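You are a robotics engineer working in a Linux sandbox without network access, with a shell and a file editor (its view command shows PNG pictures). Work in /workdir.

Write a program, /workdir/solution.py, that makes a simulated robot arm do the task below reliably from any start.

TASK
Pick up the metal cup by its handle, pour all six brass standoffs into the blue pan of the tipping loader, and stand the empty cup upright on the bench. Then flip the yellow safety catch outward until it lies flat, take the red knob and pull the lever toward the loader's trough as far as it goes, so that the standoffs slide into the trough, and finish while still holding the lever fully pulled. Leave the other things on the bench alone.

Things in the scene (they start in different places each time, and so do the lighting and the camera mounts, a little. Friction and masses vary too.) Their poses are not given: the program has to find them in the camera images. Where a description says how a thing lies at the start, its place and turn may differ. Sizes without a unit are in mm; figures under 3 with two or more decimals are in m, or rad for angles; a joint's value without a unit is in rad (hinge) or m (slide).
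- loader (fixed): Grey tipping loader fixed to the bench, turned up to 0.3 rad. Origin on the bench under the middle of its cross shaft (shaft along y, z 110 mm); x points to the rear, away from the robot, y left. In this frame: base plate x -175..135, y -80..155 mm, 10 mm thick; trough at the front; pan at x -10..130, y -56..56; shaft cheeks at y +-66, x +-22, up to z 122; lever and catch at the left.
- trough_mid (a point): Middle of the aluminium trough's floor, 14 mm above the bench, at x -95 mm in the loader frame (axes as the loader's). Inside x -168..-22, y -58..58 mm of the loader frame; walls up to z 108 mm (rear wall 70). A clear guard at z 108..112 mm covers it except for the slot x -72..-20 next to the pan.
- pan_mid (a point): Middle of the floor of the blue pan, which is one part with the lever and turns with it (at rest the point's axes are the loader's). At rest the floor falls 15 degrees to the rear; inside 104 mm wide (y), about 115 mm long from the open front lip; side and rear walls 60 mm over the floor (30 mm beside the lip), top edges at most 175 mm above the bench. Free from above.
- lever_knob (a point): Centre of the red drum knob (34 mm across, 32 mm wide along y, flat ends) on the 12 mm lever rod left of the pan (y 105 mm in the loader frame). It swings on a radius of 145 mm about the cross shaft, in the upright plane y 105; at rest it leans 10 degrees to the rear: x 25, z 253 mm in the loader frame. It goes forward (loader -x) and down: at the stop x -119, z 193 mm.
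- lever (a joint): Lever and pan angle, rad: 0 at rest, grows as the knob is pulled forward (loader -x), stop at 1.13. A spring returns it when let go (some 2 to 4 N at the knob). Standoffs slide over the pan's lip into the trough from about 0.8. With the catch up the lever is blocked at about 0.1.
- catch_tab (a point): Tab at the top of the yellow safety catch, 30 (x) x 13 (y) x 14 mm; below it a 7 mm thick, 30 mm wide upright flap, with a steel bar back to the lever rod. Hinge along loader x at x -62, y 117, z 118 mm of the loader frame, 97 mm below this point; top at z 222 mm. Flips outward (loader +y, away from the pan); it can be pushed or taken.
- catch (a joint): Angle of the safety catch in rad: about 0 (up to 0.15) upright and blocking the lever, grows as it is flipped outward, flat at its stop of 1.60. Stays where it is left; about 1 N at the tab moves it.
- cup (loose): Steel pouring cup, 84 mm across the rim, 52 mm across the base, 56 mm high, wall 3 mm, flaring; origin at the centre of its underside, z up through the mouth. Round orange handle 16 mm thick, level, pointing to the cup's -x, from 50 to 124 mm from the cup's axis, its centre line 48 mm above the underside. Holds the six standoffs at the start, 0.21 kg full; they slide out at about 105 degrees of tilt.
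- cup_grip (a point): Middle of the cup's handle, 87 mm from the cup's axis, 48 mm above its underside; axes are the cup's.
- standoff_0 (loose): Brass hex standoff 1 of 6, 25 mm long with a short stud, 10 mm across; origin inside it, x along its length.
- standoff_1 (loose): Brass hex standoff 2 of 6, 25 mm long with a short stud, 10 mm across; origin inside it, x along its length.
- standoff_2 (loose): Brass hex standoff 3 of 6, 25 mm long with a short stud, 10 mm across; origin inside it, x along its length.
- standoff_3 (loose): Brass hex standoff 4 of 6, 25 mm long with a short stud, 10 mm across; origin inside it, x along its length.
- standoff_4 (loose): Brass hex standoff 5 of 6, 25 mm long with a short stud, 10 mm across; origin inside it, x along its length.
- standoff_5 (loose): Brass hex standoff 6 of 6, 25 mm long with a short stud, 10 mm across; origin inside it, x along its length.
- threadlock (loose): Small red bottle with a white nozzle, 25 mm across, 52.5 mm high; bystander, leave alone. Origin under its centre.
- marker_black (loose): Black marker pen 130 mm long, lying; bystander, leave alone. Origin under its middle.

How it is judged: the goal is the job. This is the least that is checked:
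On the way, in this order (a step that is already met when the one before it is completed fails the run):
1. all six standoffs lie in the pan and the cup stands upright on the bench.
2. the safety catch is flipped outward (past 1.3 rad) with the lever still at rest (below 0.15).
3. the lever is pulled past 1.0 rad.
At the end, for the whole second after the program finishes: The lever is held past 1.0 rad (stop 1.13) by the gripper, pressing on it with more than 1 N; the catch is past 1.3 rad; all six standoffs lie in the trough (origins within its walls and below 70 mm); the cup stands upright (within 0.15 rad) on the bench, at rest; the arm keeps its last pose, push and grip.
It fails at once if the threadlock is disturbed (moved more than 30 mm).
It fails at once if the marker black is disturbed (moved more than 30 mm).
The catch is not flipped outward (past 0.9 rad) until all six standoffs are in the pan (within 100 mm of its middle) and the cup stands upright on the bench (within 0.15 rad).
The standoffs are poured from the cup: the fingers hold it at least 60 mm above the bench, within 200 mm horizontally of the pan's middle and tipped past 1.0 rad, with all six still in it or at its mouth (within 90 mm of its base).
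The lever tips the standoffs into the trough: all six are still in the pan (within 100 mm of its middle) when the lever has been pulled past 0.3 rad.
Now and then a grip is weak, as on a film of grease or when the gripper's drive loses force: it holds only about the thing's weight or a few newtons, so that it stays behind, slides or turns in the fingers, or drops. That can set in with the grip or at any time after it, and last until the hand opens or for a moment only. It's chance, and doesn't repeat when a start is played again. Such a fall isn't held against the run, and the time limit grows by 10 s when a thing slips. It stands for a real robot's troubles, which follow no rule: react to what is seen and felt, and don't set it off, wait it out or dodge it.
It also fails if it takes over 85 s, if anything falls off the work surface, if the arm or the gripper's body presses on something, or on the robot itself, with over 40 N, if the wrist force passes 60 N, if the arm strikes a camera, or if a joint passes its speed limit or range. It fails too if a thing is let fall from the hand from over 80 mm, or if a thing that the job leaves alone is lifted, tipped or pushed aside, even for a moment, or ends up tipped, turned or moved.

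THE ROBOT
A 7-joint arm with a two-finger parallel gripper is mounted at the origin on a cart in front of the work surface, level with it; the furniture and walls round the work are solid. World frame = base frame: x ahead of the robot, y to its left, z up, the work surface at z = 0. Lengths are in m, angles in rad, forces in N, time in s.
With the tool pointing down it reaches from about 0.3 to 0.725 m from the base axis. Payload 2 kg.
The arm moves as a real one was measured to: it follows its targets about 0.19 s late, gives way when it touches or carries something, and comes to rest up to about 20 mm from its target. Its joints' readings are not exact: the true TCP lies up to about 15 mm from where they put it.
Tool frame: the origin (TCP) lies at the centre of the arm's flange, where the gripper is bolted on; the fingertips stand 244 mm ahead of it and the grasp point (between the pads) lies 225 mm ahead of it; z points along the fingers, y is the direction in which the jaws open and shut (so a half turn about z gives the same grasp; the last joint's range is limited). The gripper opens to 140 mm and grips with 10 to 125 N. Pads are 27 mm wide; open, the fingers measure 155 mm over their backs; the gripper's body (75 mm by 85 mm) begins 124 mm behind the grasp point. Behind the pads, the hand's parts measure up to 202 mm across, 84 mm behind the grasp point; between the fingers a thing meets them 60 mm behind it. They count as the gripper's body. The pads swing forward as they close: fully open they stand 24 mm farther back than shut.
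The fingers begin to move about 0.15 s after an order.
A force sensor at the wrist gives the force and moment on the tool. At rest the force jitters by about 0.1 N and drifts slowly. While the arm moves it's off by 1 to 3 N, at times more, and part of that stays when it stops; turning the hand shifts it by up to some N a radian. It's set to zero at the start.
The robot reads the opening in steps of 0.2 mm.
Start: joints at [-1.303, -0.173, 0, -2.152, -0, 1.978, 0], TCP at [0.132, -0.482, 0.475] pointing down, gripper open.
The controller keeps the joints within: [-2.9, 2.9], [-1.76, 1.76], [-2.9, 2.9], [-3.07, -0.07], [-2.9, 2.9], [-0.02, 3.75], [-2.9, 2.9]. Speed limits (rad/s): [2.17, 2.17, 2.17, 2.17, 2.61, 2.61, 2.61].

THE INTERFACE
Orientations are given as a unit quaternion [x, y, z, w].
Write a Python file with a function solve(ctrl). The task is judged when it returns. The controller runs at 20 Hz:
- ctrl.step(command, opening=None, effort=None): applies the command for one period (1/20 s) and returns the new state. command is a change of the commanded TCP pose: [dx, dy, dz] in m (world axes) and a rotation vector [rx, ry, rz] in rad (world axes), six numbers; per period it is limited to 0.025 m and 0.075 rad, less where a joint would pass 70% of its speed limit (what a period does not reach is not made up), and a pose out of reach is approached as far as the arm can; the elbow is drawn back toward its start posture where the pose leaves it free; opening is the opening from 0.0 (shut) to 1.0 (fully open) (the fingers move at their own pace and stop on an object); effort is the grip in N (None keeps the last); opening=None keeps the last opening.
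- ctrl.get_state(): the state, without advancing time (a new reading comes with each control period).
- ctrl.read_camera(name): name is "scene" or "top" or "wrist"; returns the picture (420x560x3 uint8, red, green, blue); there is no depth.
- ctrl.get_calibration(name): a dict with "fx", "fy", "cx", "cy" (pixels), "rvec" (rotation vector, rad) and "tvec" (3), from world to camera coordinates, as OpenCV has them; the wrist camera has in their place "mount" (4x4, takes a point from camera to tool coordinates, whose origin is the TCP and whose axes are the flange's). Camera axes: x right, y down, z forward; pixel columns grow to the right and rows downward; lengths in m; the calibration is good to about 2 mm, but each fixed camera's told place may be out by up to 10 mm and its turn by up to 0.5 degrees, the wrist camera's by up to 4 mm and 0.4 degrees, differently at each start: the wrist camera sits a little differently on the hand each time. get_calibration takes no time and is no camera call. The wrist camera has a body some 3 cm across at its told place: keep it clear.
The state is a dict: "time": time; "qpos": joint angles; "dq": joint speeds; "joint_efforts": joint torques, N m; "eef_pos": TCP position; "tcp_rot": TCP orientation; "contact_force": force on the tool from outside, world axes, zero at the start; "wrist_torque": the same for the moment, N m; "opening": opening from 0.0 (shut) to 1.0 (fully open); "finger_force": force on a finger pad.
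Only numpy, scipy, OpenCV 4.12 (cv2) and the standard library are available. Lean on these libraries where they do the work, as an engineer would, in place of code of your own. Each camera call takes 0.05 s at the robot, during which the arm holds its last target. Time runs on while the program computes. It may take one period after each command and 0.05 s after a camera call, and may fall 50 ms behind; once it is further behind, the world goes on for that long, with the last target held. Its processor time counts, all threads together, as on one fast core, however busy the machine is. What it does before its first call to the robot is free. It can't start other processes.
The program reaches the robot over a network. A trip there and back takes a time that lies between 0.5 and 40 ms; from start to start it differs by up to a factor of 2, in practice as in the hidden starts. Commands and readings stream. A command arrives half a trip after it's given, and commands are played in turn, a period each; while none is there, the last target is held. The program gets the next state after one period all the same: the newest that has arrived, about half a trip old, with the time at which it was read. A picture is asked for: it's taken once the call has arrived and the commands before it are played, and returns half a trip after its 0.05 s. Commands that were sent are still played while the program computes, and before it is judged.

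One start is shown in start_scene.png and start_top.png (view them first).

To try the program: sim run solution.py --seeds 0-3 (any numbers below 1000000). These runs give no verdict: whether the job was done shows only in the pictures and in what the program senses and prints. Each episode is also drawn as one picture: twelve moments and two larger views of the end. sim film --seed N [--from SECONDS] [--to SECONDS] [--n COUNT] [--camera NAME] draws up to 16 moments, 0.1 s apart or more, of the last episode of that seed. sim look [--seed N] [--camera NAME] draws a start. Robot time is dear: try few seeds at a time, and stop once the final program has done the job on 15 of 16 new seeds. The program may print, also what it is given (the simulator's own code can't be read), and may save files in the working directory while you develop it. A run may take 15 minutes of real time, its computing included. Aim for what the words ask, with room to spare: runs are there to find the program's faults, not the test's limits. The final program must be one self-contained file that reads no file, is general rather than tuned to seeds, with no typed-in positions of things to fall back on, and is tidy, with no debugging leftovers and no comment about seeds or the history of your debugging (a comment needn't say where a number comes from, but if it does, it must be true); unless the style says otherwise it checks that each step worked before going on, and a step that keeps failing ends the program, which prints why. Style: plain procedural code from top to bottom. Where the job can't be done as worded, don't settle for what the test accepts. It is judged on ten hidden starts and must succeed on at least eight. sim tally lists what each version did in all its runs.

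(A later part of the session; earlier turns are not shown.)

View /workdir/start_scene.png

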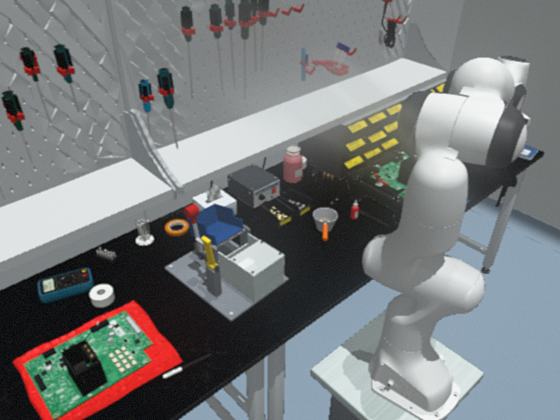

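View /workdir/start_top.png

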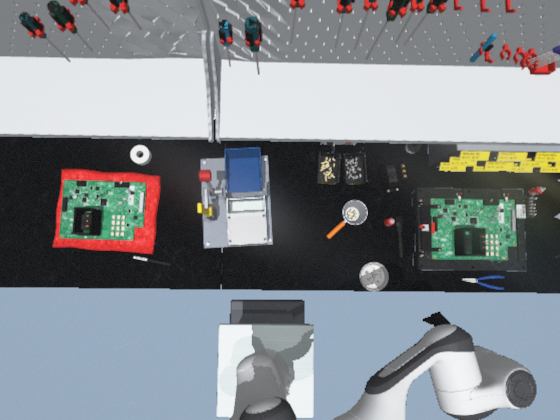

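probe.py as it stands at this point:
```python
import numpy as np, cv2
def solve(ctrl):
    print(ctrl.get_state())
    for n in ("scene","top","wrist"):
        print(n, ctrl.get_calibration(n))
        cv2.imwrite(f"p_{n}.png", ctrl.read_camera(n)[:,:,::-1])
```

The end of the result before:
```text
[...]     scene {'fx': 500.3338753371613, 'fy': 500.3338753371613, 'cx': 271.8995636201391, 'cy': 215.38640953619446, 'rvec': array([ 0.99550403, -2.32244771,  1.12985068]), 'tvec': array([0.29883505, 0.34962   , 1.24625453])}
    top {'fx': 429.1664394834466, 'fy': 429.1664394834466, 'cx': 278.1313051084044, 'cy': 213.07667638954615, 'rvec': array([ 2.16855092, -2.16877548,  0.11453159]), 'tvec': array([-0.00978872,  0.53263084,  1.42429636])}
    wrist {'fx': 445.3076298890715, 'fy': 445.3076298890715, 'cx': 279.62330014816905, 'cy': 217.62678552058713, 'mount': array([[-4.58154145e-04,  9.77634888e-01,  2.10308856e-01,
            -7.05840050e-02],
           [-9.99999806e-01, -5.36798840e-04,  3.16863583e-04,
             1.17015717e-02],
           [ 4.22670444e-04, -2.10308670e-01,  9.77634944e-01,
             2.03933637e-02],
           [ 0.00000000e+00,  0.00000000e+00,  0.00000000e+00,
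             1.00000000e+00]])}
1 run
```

```bash
cd /workdir; python3 -c "
import cv2,numpy as np
ims=[cv2.resize(cv2.imread(f'pics/look_{i}.png')[110:310,130:470],None,fx=2.2,fy=2.2,interpolation=cv2.INTER_CUBIC) for i in range(1,9)]
cv2.imwrite('m.png',np.vstack([np.hstack(ims[i:i+2]) for i in range(0,8,2)]))
cv2.imwrite('m2.png',cv2.resize(cv2.imread('p_scene.png')[120:380,100:420],None,fx=4,fy=4,interpolation=cv2.INTER_CUBIC))
"; ls pics
```

View /workdir/m.png

View /workdir/m2.png

View /workdir/p_wrist.png

```text
look_1.png
look_10.png
look_2.png
look_3.png
look_4.png
look_5.png
look_6.png
look_7.png
look_8.png
look_9.png
```

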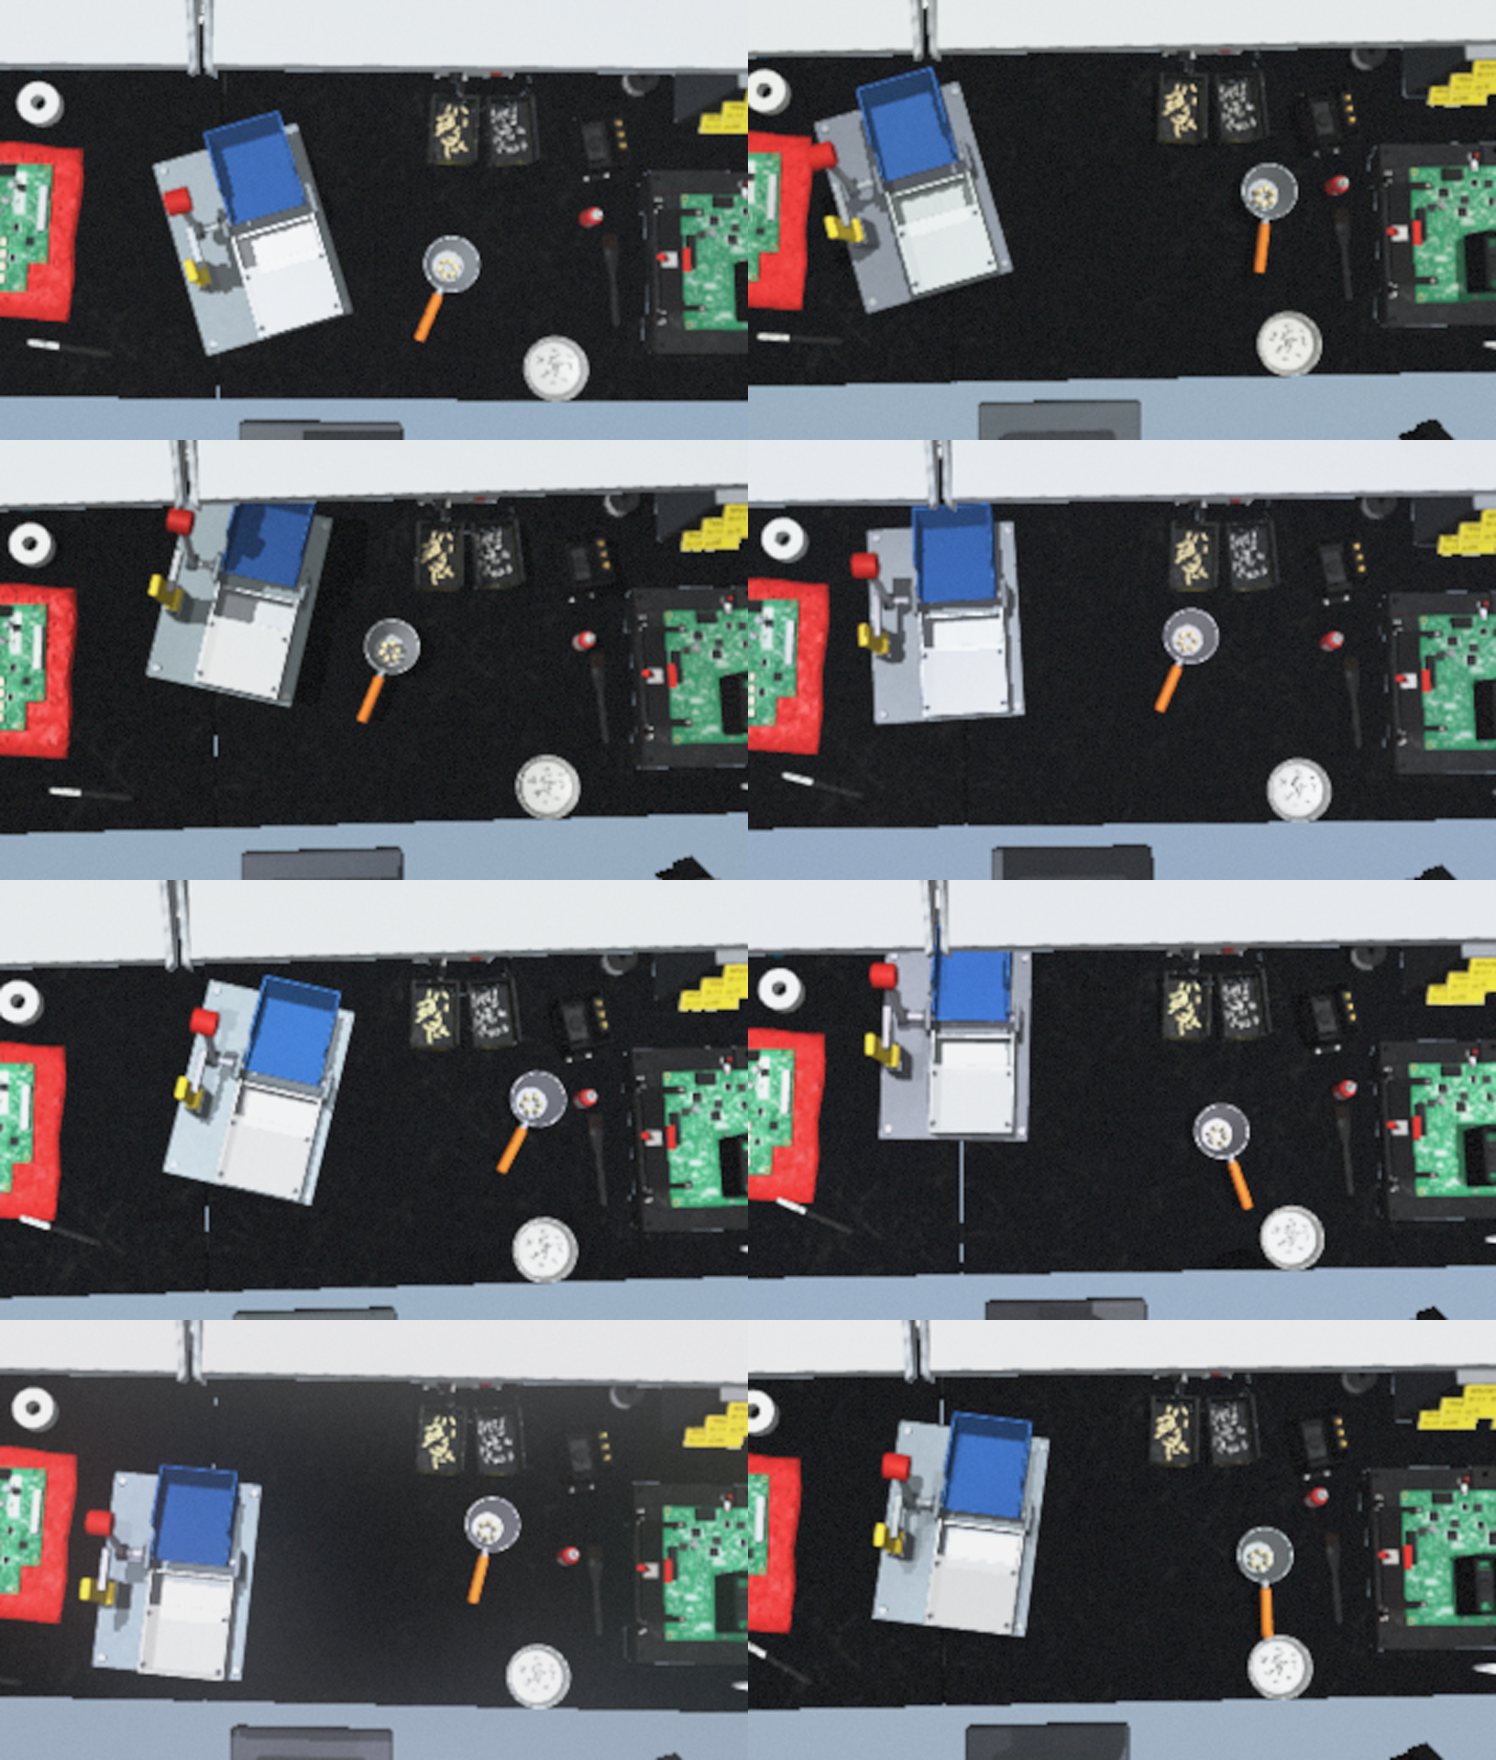

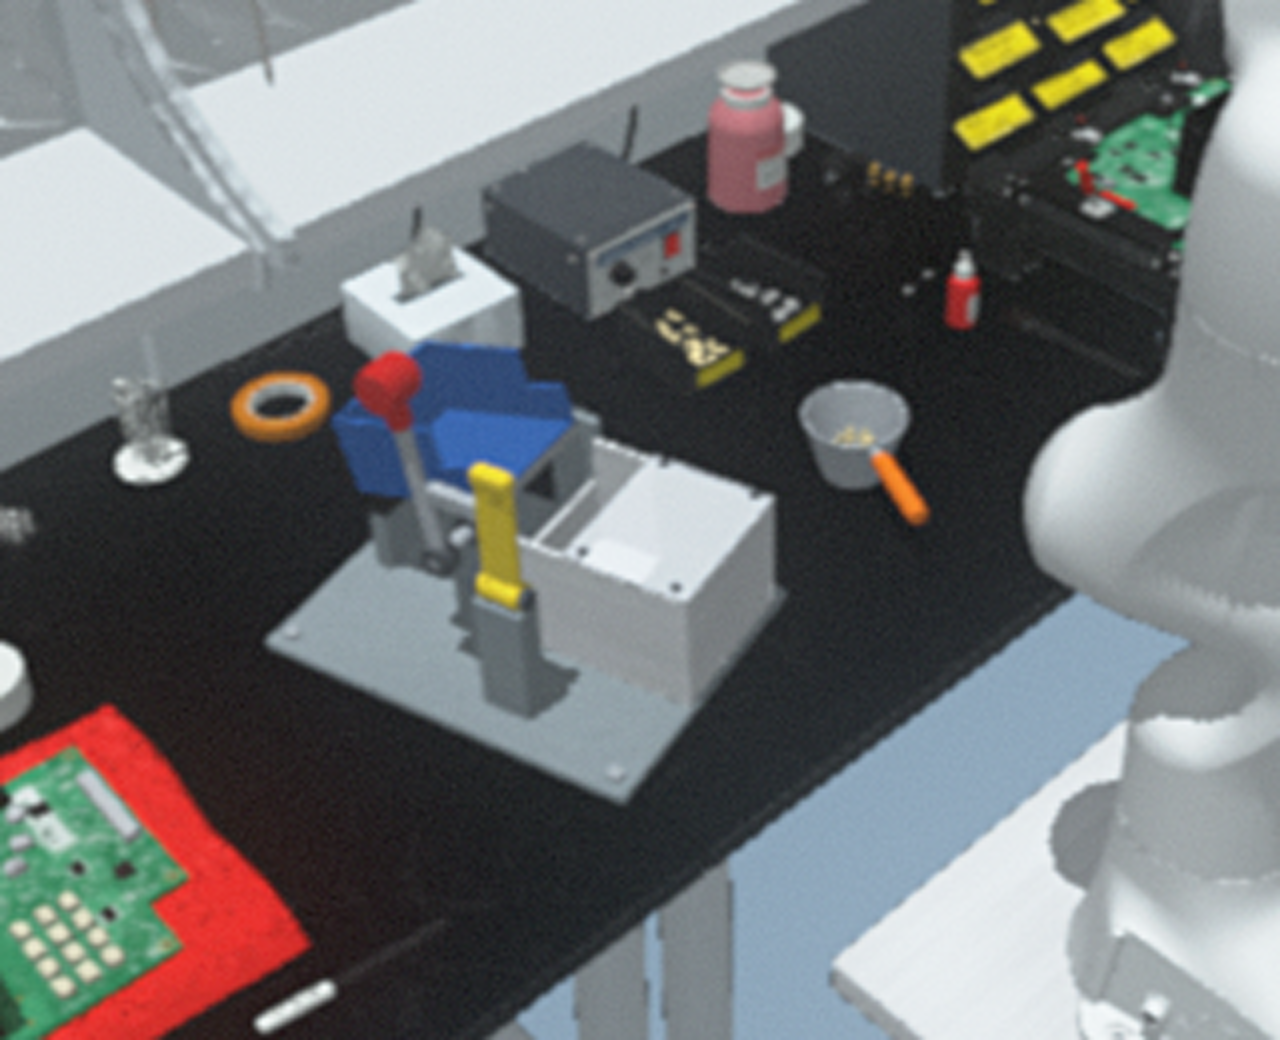

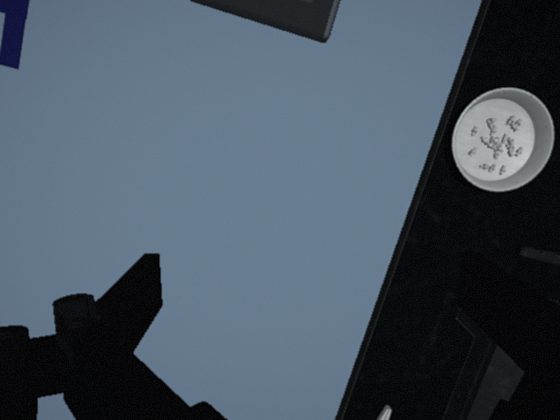

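```bash
cd /workdir; cat > probe.py <<'E'
import numpy as np, cv2, pickle, time, os, glob
from scipy.spatial.transform import Rotation as Rot
def solve(ctrl):
    D={'cal':{n:ctrl.get_calibration(n) for n in ("scene","top","wrist")},'shots':[],'log':[]}
    s=ctrl.get_state()
    cmd=[s['eef_pos'].copy(),Rot.from_quat(s['tcp_rot'])]
    def shot(names=("scene","top","wrist")):
        for n in names: D['shots'].append((n,ctrl.read_camera(n),ctrl.get_state()))
    def move(p,R,T,op=None,wait=20):
        p0,R0=cmd; rv=(R*R0.inv()).as_rotvec(); n=int(T*20)
        for i in range(1,n+wait+1):
            u=min(1,i/n); u=u*u*(3-2*u)
            pi=p0+(np.array(p)-p0)*u; Ri=Rot.from_rotvec(rv*u)*R0
            s=ctrl.step(np.r_[pi-cmd[0],(Ri*cmd[1].inv()).as_rotvec()],op)
            cmd[:]=pi,Ri
            D['log'].append((pi,Ri.as_quat(),s))
        print(np.round((s['eef_pos']-p)*1000,1),np.round((Rot.from_quat(s['tcp_rot'])*R.inv()).as_rotvec(),3),s['contact_force'].round(2),s['wrist_torque'].round(3),s['qpos'].round(2))
    shot()
    down=Rot.from_matrix(np.diag([1,-1,-1]))
    move([0.40,-0.25,0.50],down,2.0,0.4); shot()
    move([0.42,0.0,0.58],down,1.5,0.0); shot()
    move([0.42,0.12,0.58],Rot.from_rotvec([0,-0.25,0])*down,1.5,0.115); shot()
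    k=len(glob.glob('d_*.pkl'))
    pickle.dump(D,open(f'd_{k}.pkl','wb'))
E
sim run probe.py --seeds 2; sim run probe.py --seeds 6
cat > geo.py <<'E'
import pickle,cv2,numpy as np
D=pickle.load(open('d_0.pkl','rb'))
for n in('scene','top'):
    c=D['cal'][n];R=cv2.Rodrigues(c['rvec'])[0];print(n,-R.T@c['tvec'])
for k in (0,1):
  D=pickle.load(open(f'd_{k}.pkl','rb'))
  ims=[s[1][:,:,::-1] for s in D['shots'][3:]]
  cv2.imwrite(f'm{k}.png',np.vstack([np.hstack(ims[i:i+3]) for i in range(0,9,3)]))
E
python3 geo.py
```

View /workdir/m0.png

```text
seed 2: ran (10.11 s)
  peaks (forces smoothed over 0.04 s; joint_speed as a share of its limit): {'wrist_N': 1.17, 'joint_speed': 0.18}
  printed:
    [-2.9  3.  -4.9] [-0.007 -0.017 -0.017] [-0.09  0.45 -0.03] [-0.075  0.038 -0.007] [-0.74 -0.29  0.16 -2.22  0.05  1.95 -0.58]
    [-1.6 -0.3 -3.2] [ 0.012 -0.02   0.018] [-0.26  0.58  0.28] [-0.117  0.013 -0.007] [-0.29 -0.46  0.22 -2.16  0.12  1.72 -0.12]
    [ 2.3 -0.2 -0. ] [0.007 0.019 0.019] [-0.08  0.41 -0.03] [-0.091  0.46  -0.006] [ 0.04 -0.46  0.2  -2.2   0.05  1.98  0.2 ]
seed 2 drawn, picture: /workdir/pics/film_2_2.png
1 run
seed 6: ran (10.21 s)
  peaks (forces smoothed over 0.04 s; joint_speed as a share of its limit): {'wrist_N': 1.17, 'joint_speed': 0.18}
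  printed:
    [-2.9  3.  -4.9] [-0.007 -0.017 -0.017] [-1.52 -0.52  0.39] [-0.091  0.084 -0.031] [-0.74 -0.29  0.16 -2.22  0.05  1.95 -0.58]
    [-1.5 -0.3 -3.2] [ 0.012 -0.02   0.018] [-1.95 -0.58  0.06] [-0.123  0.073 -0.038] [-0.29 -0.46  0.22 -2.16  0.12  1.72 -0.12]
    [ 2.4 -0.2 -0.1] [0.007 0.019 0.019] [-1.95 -0.26 -0.19] [-0.094  0.522 -0.05 ] [ 0.04 -0.46  0.2  -2.2   0.05  1.98  0.2 ]
seed 6 drawn, picture: /workdir/pics/film_3_6.png
1 run
scene [-0.38576076  0.73239809  1.0478397 ]
top [ 0.36643583 -0.02630056  1.49760207]
```

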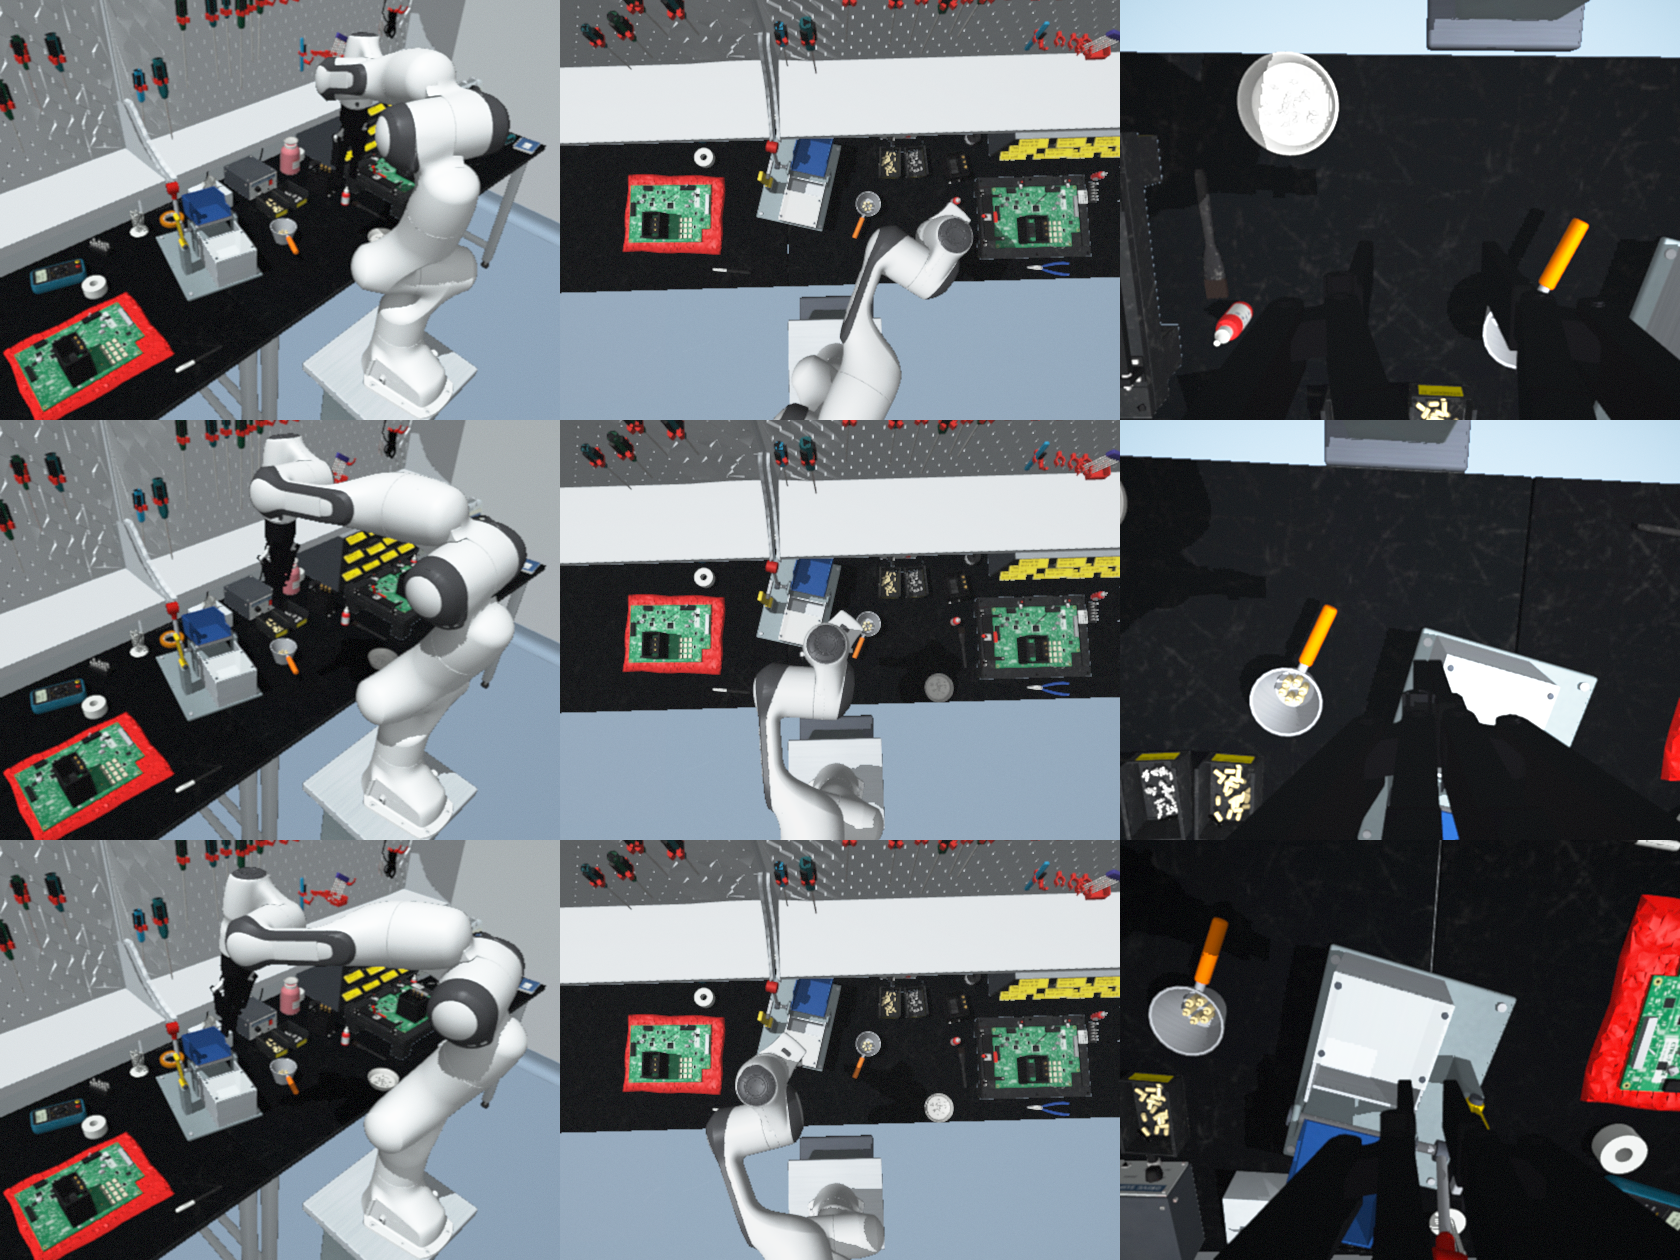

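```bash
cd /workdir; cat > geo.py <<'E'
import pickle,cv2,numpy as np
D=pickle.load(open('d_1.pkl','rb'))
a=D['shots'][0][1][:,:,::-1]; b=D['shots'][1][1][:,:,::-1]
cv2.imwrite('m0.png',cv2.resize(a[40:340,20:460],None,fx=4,fy=4,interpolation=cv2.INTER_CUBIC))
cv2.imwrite('m1.png',cv2.resize(b[20:320,120:480],None,fx=4,fy=4,interpolation=cv2.INTER_CUBIC))
L=D['log']
for i in range(0,60,3): print(i,L[i][2]['time'].__round__(3),(L[i][0]*1000).round(1),(L[i][2]['eef_pos']*1000).round(1),round(L[i][2]['opening'],3))
E
python3 geo.py
```

View /workdir/m0.png

View /workdir/m1.png

```text
0 0.267 [ 132.9 -482.   473.3] [ 132.4 -482.4  473.3] 1.0
3 0.417 [ 139.9 -475.9  474. ] [ 132.4 -482.4  473.3] 0.971
6 0.567 [ 154.1 -463.5  475.4] [ 135.  -481.5  472.9] 0.707
9 0.717 [ 174.2 -446.1  477.5] [ 147.  -476.7  471.3] 0.438
12 0.867 [ 198.8 -424.7  479.9] [ 167.4 -464.5  471.2] 0.401
15 1.017 [ 226.6 -400.6  482.7] [ 193.  -445.4  473.6] 0.401
18 1.167 [ 256.2 -374.9  485.6] [ 221.4 -421.2  477.2] 0.401
21 1.317 [ 286.2 -348.8  488.6] [ 251.1 -394.3  480.8] 0.401
24 1.467 [ 315.3 -323.5  491.5] [ 281.3 -366.5  484.1] 0.401
27 1.617 [ 342.2 -300.2  494.2] [ 310.6 -339.   486.9] 0.401
30 1.767 [ 365.4 -280.   496.6] [ 336.8 -312.5  487.7] 0.401
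33 1.917 [ 383.7 -264.1  498.4] [ 358.5 -288.1  488.1] 0.401
36 2.067 [ 395.7 -253.7  499.6] [ 375.5 -267.9  491.3] 0.401
39 2.217 [ 400. -250.  500.] [ 387.5 -253.9  494.7] 0.401
42 2.367 [ 400. -250.  500.] [ 394.7 -247.2  495.8] 0.401
45 2.517 [ 400. -250.  500.] [ 397.1 -246.   495.2] 0.401
48 2.667 [ 400. -250.  500.] [ 397.3 -246.8  494.7] 0.401
51 2.817 [ 400. -250.  500.] [ 397.1 -247.2  494.7] 0.401
54 2.967 [ 400. -250.  500.] [ 397.1 -247.1  494.9] 0.401
57 3.117 [ 400. -250.  500.] [ 397.1 -247.   495. ] 0.401
```

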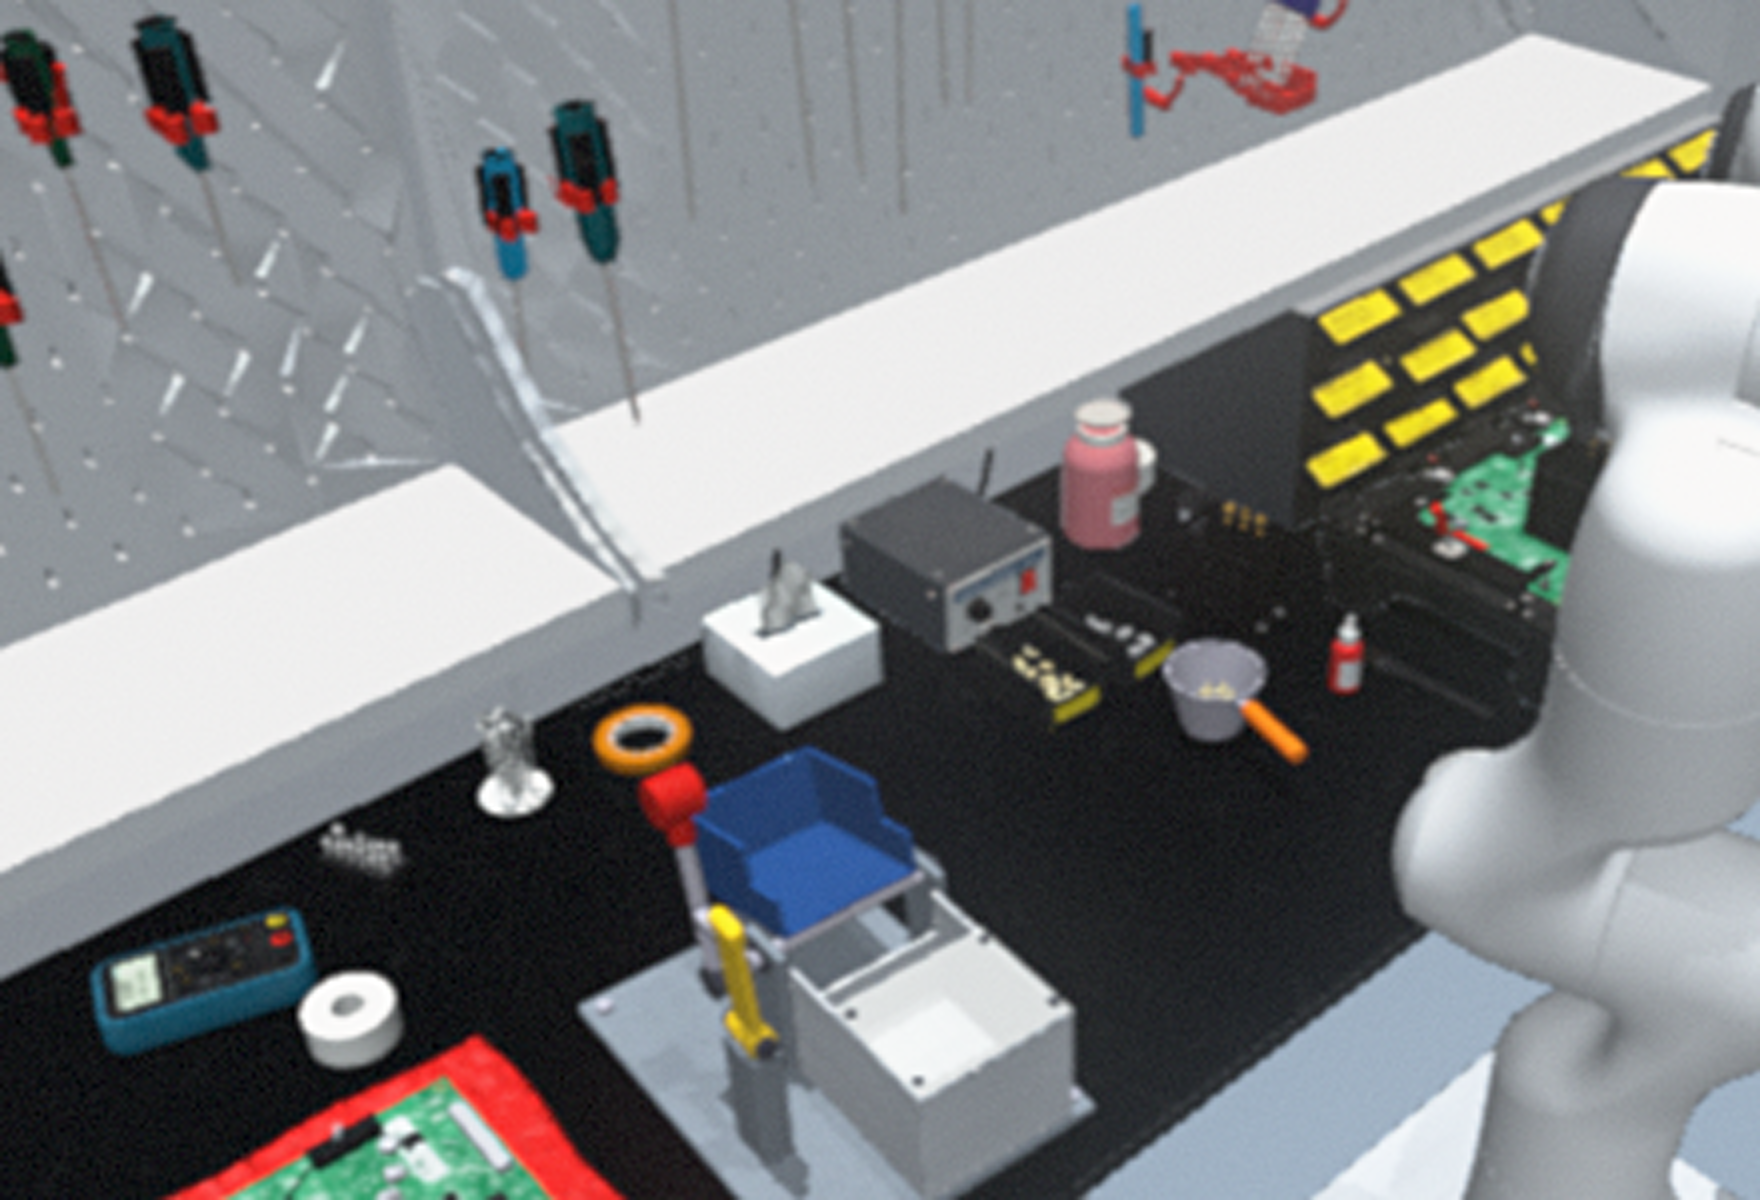

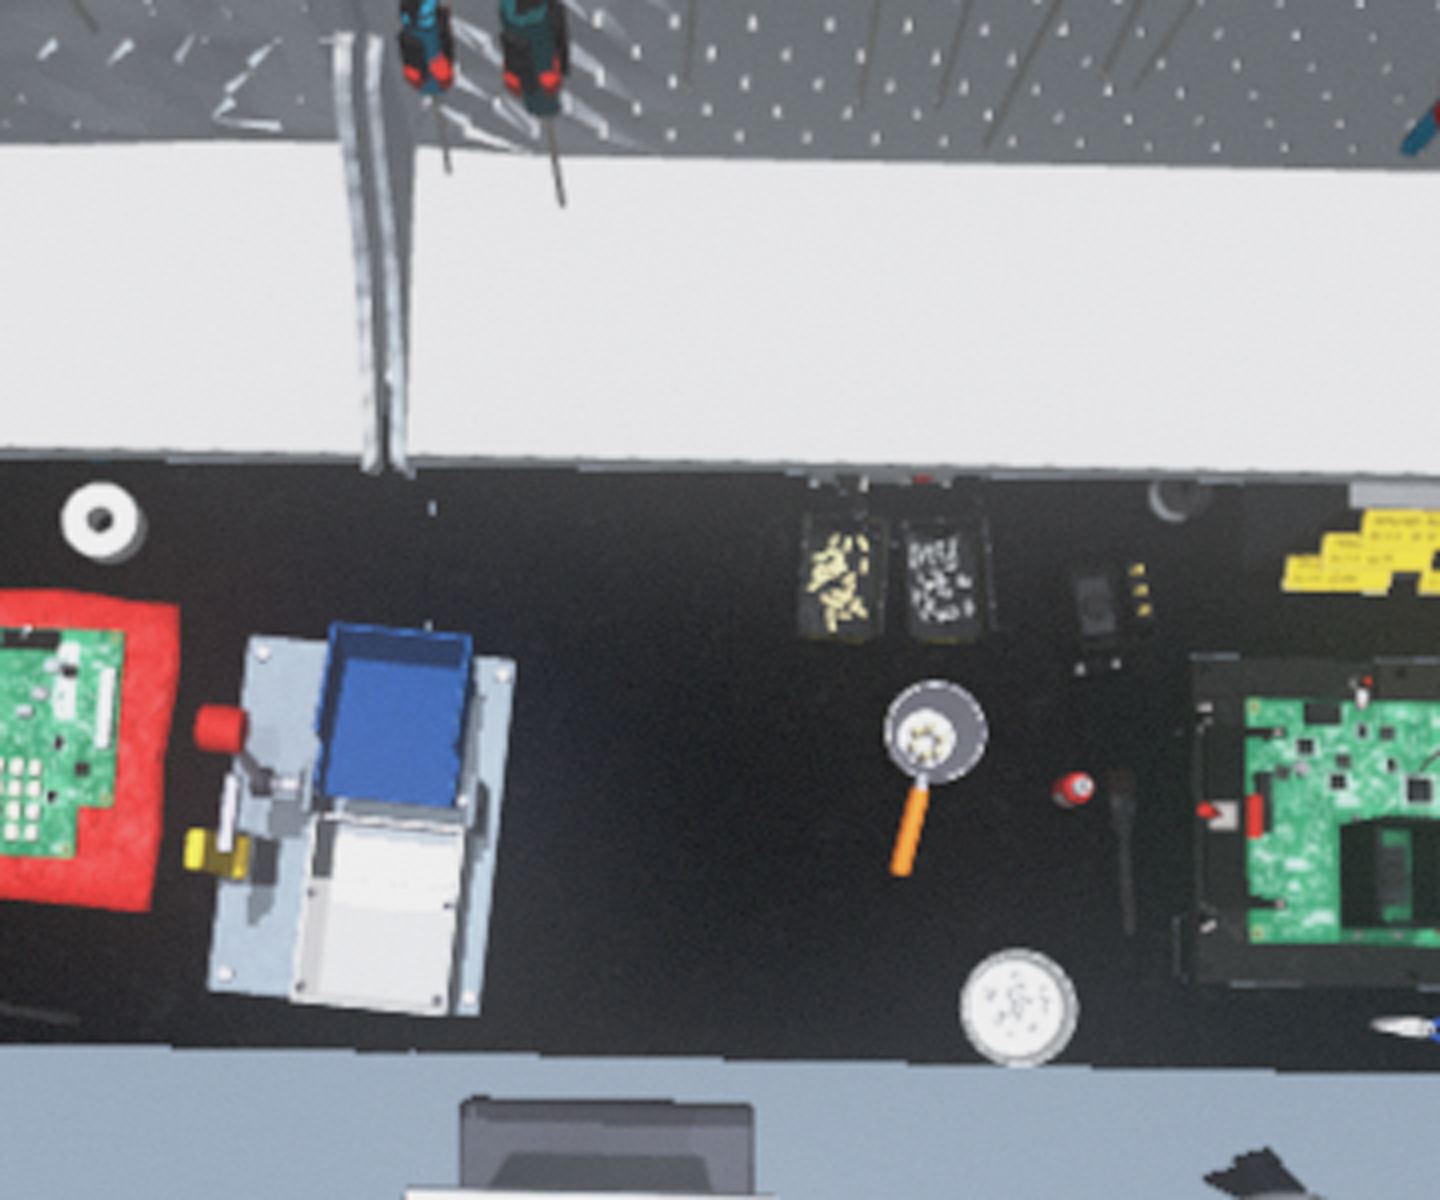

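```bash
cd /workdir; cat > geo.py <<'E'
import pickle,cv2,numpy as np
D=pickle.load(open('d_1.pkl','rb'))
def ray(n,u,v):
    c=D['cal'][n];R=cv2.Rodrigues(c['rvec'])[0]
    d=R.T@np.array([(u-c['cx'])/c['fx'],(v-c['cy'])/c['fy'],1]);return -R.T@c['tvec'],d/np.linalg.norm(d)
def S(x,y): return ray('scene',(x+.5)/4-.5+20,(y+.5)/4-.5+40)
def T(x,y): return ray('top',(x+.5)/4-.5+120,(y+.5)/4-.5+20)
def tri(*rs):
    A=sum(np.eye(3)-np.outer(d,d) for o,d in rs);b=sum((np.eye(3)-np.outer(d,d))@o for o,d in rs);p=np.linalg.solve(A,b)
    return p.round(3),[round(np.linalg.norm(np.cross(p-o,d)),4) for o,d in rs]
def pl(r,z): o,d=r; return (o+d*(z-o[2])/d[2]).round(3)
print('bracket tip',tri(S(655,575),T(402,468)))
print('bracket top',tri(S(462,270),T(375,38)))
print('knob',tri(S(672,795),T(221,728)))
print('tab',tri(S(724,915),T(196,849)))
print('handle end',tri(S(1300,752),T(901,872)))
print('plate',tri(S(580,1003),T(248,635)))
for z in (.3,.35,.4,.45): print(z,pl(S(1000,435),z),pl(S(200,780),z),pl(T(700,458),z))
print('bins',pl(T(840,640),.03),pl(T(940,640),.03),'dish',pl(T(1018,1007),.03),'bottle',pl(T(1072,790),.02),'edge',pl(T(700,1058),0),'pcb',pl(T(1190,800),.04),'mat',pl(T(175,700),0))
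E
python3 geo.py
```

```text
bracket tip (array([0.709, 0.148, 0.276]), [np.float64(0.0102), np.float64(0.0102)])
bracket top (array([0.943, 0.147, 0.437]), [np.float64(0.0023), np.float64(0.0023)])
knob (array([0.515, 0.272, 0.259]), [np.float64(0.007), np.float64(0.007)])
tab (array([0.429, 0.294, 0.228]), [np.float64(0.0086), np.float64(0.0086)])
handle end (array([ 0.433, -0.255,  0.055]), [np.float64(0.007), np.float64(0.007)])
plate (array([0.627, 0.312, 0.017]), [np.float64(0.007), np.float64(0.007)])
0.3 [ 0.666 -0.134  0.3  ] [0.689 0.504 0.3  ] [ 0.708 -0.075  0.3  ]
0.35 [ 0.599 -0.076  0.35 ] [0.621 0.521 0.35 ] [ 0.693 -0.074  0.35 ]
0.4 [ 0.532 -0.018  0.4  ] [0.552 0.537 0.4  ] [ 0.679 -0.072  0.4  ]
0.45 [0.465 0.04  0.45 ] [0.484 0.554 0.45 ] [ 0.664 -0.071  0.45 ]
bins [ 0.628 -0.208  0.03 ] [ 0.63  -0.295  0.03 ] dish [ 0.318 -0.363  0.03 ] bottle [ 0.504 -0.411  0.02 ] edge [ 0.266 -0.096  0.   ] pcb [ 0.496 -0.506  0.04 ] mat [0.565 0.371 0.   ]
```

```bash
cd /workdir; mkdir -p st; cat > snap.py <<'E'
import pickle, glob
def solve(ctrl):
    D={'cal':{n:ctrl.get_calibration(n) for n in ("scene","top","wrist")},'im':{n:ctrl.read_camera(n) for n in ("scene","top")}}
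    pickle.dump(D,open('st/%08d.pkl'%(int(D['cal']['top']['tvec'][0]*1e8)%10**8),'wb'))
    print(int(D['cal']['top']['tvec'][0]*1e8)%10**8)
E
time sim run snap.py --seeds 0-23 | grep -v -e peaks -e printed -e drawn | paste - - | awk '{print $2,$6}' | tr -d : > seedmap.txt; cat seedmap.txt; ls st | wc -l
```

```text
0 99021128
1 98681136
2 99505096
3 98038452
4 98740802
5 98556300
6 95370363
7 95727123
8 97815761
9 99243574
10 97258258
11 97417445
12 96338898
13 74130
14 99760588
15 99171237
16 97669778
17 99489934
18 66560
19 99127644
20 95795106
21 96031637
22 97257208
23 93924531
run 
24

real	0m25.591s
user	0m0.031s
sys	0m0.014s
```

```bash
cd /workdir; while read s k; do [ -n "$k" ] && mv st/$(printf %08d $k).pkl st/s$s.pkl; done < seedmap.txt 2>/dev/null; cat > geo.py <<'E'
import pickle,cv2,numpy as np
def blobs(m,a=8):
    n,l,st,c=cv2.connectedComponentsWithStats(m.astype(np.uint8));return [(c[i],st[i,4],l==i) for i in range(1,n) if st[i,4]>=a]
T=[];S=[]
for s in range(24):
    D=pickle.load(open(f'st/s{s}.pkl','rb'))
    def ray(n,u,v):
        c=D['cal'][n];R=cv2.Rodrigues(c['rvec'])[0]
        d=R.T@np.array([(u-c['cx'])/c['fx'],(v-c['cy'])/c['fy'],1]);return -R.T@c['tvec'],d/np.linalg.norm(d)
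    def pl(r,z): o,d=r; return (o+d*(z-o[2])/d[2])
    h=cv2.cvtColor(D['im']['top'],cv2.COLOR_RGB2HSV).astype(int);H,Sa,V=h[...,0],h[...,1],h[...,2]
    red=[(pl(ray('top',*c),.253),a) for c,a,m in blobs(((H<6)|(H>172))&(Sa>140)&(V>70),30) if a<250]
    yel=[(pl(ray('top',*c),.19),a) for c,a,m in blobs((H>20)&(H<35)&(Sa>140)&(V>70),20)]
    pr=[(k,y) for k,_ in red for y,_ in yel if .06<np.linalg.norm((k-y)[:2])<.115 and k[1]>0]
    out=''
    for k,y in pr:
        d=k-y;th=np.arctan2(d[1],d[0])+np.arctan2(12,87);R=np.array([[np.cos(th),-np.sin(th)],[np.sin(th),np.cos(th)]])
        o=k[:2]-R@[.025,.105]
        out+=f'knob {k[:2].round(3)} o {o.round(3)} th {th:.2f} pan {(o+R@[.055,0]).round(3)}'
    for c,a,m in blobs((H>6)&(H<20)&(Sa>140)&(V>120),50):
        v,u=np.nonzero(m);P=np.array([pl(ray('top',x,y),.048)[:2] for x,y in zip(u,v)]);e=np.linalg.eigh(np.cov(P.T))[1][:,1];e*=np.sign(e[0])
        out+=f' | grip {P.mean(0).round(3)} {np.arctan2(e[1],e[0]):.2f} cup {(P.mean(0)+.087*e).round(3)}'
    print(s,out)
    T.append(D['im']['top'][110:310,140:440,::-1]);S.append(D['im']['scene'][140:340,110:410,::-1])
cv2.imwrite('m0.png',np.vstack([np.hstack(T[i:i+6]) for i in range(0,24,6)]))
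cv2.imwrite('m1.png',np.vstack([np.hstack(S[i:i+6]) for i in range(0,24,6)]))
E
python3 geo.py
```

View /workdir/m0.png

View /workdir/m1.png

```text
0 knob [0.543 0.185] o [0.553 0.077] th 0.33 pan [0.605 0.095] | grip [ 0.395 -0.162] -0.42 cup [ 0.474 -0.198]
1  | grip [ 0.453 -0.303] -0.15 cup [ 0.539 -0.317]
2 knob [0.699 0.172] o [0.649 0.076] th -0.25 pan [0.703 0.062] | grip [ 0.466 -0.086] -0.43 cup [ 0.545 -0.122]
3 knob [0.629 0.253] o [0.616 0.146] th 0.11 pan [0.67  0.152] | grip [ 0.473 -0.169] -0.43 cup [ 0.552 -0.205]
4 knob [0.625 0.127] o [0.577 0.03 ] th -0.23 pan [0.631 0.018] | grip [ 0.456 -0.305] -0.53 cup [ 0.531 -0.349]
5 knob [0.68  0.228] o [0.652 0.124] th -0.03 pan [0.707 0.123] | grip [ 0.394 -0.276] 0.30 cup [ 0.477 -0.25 ]
6 knob [0.511 0.27 ] o [0.467 0.171] th -0.19 pan [0.521 0.161]knob [0.511 0.27 ] o [0.507 0.162] th 0.19 pan [0.561 0.172] | grip [ 0.462 -0.266] -0.23 cup [ 0.546 -0.287]
7 knob [0.594 0.188] o [0.559 0.086] th -0.10 pan [0.613 0.08 ] | grip [ 0.403 -0.335] 0.01 cup [ 0.49  -0.334]
8 knob [0.621 0.214] o [0.624 0.106] th 0.26 pan [0.677 0.12 ] | grip [ 0.439 -0.23 ] -0.53 cup [ 0.515 -0.274]
9 knob [0.652 0.205] o [0.648 0.097] th 0.20 pan [0.702 0.108] | grip [ 0.415 -0.237] 0.18 cup [ 0.501 -0.222]
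10 knob [0.609 0.245] o [0.566 0.146] th -0.17 pan [0.62  0.137] | grip [ 0.437 -0.313] 0.07 cup [ 0.524 -0.307]
11 knob [0.556 0.193] o [0.505 0.098] th -0.26 pan [0.558 0.083] | grip [ 0.376 -0.244] -1.01 cup [ 0.422 -0.318]
12 knob [0.561 0.145] o [0.529 0.042] th -0.06 pan [0.584 0.039] | grip [ 0.467 -0.32 ] -0.35 cup [ 0.549 -0.349]
13 knob [0.674 0.259] o [0.637 0.158] th -0.11 pan [0.692 0.152] | grip [ 0.511 -0.127] -0.89 cup [ 0.566 -0.194]
14 knob [0.646 0.218] o [0.625 0.112] th 0.03 pan [0.68  0.114] | grip [ 0.462 -0.08 ] -0.69 cup [ 0.529 -0.135]
15 knob [0.578 0.203] o [0.53  0.106] th -0.23 pan [0.583 0.094] | grip [ 0.428 -0.293] -0.45 cup [ 0.506 -0.331]
16 knob [0.621 0.254] o [0.593 0.15 ] th -0.03 pan [0.648 0.148] | grip [ 0.338 -0.261] 0.12 cup [ 0.424 -0.25 ]
17 knob [0.568 0.123] o [0.509 0.032] th -0.34 pan [0.561 0.014] | grip [ 0.397 -0.26 ] -0.86 cup [ 0.453 -0.326]
18 knob [0.673 0.177] o [0.626 0.08 ] th -0.22 pan [0.679 0.068] | grip [ 0.419 -0.259] -0.10 cup [ 0.506 -0.268]
19 knob [0.633 0.205] o [0.57  0.118] th -0.40 pan [0.62  0.097]knob [0.633 0.205] o [0.605 0.101] th -0.03 pan [0.66  0.099] | grip [ 0.429 -0.293] -0.12 cup [ 0.515 -0.303]
20 knob [0.537 0.085] o [ 0.509 -0.019] th -0.02 pan [ 0.564 -0.021] | grip [ 0.476 -0.322] 0.15 cup [ 0.562 -0.309]
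21 knob [0.59  0.196] o [0.569 0.091] th 0.04 pan [0.624 0.093] | grip [ 0.395 -0.235] -0.72 cup [ 0.46  -0.292]
22 knob [0.609 0.183] o [0.591 0.076] th 0.06 pan [0.645 0.08 ] | grip [ 0.457 -0.149] -0.09 cup [ 0.544 -0.156]
23 knob [0.635 0.167] o [0.624 0.06 ] th 0.13 pan [0.678 0.067] | grip [ 0.414 -0.165] 0.50 cup [ 0.491 -0.123]
```

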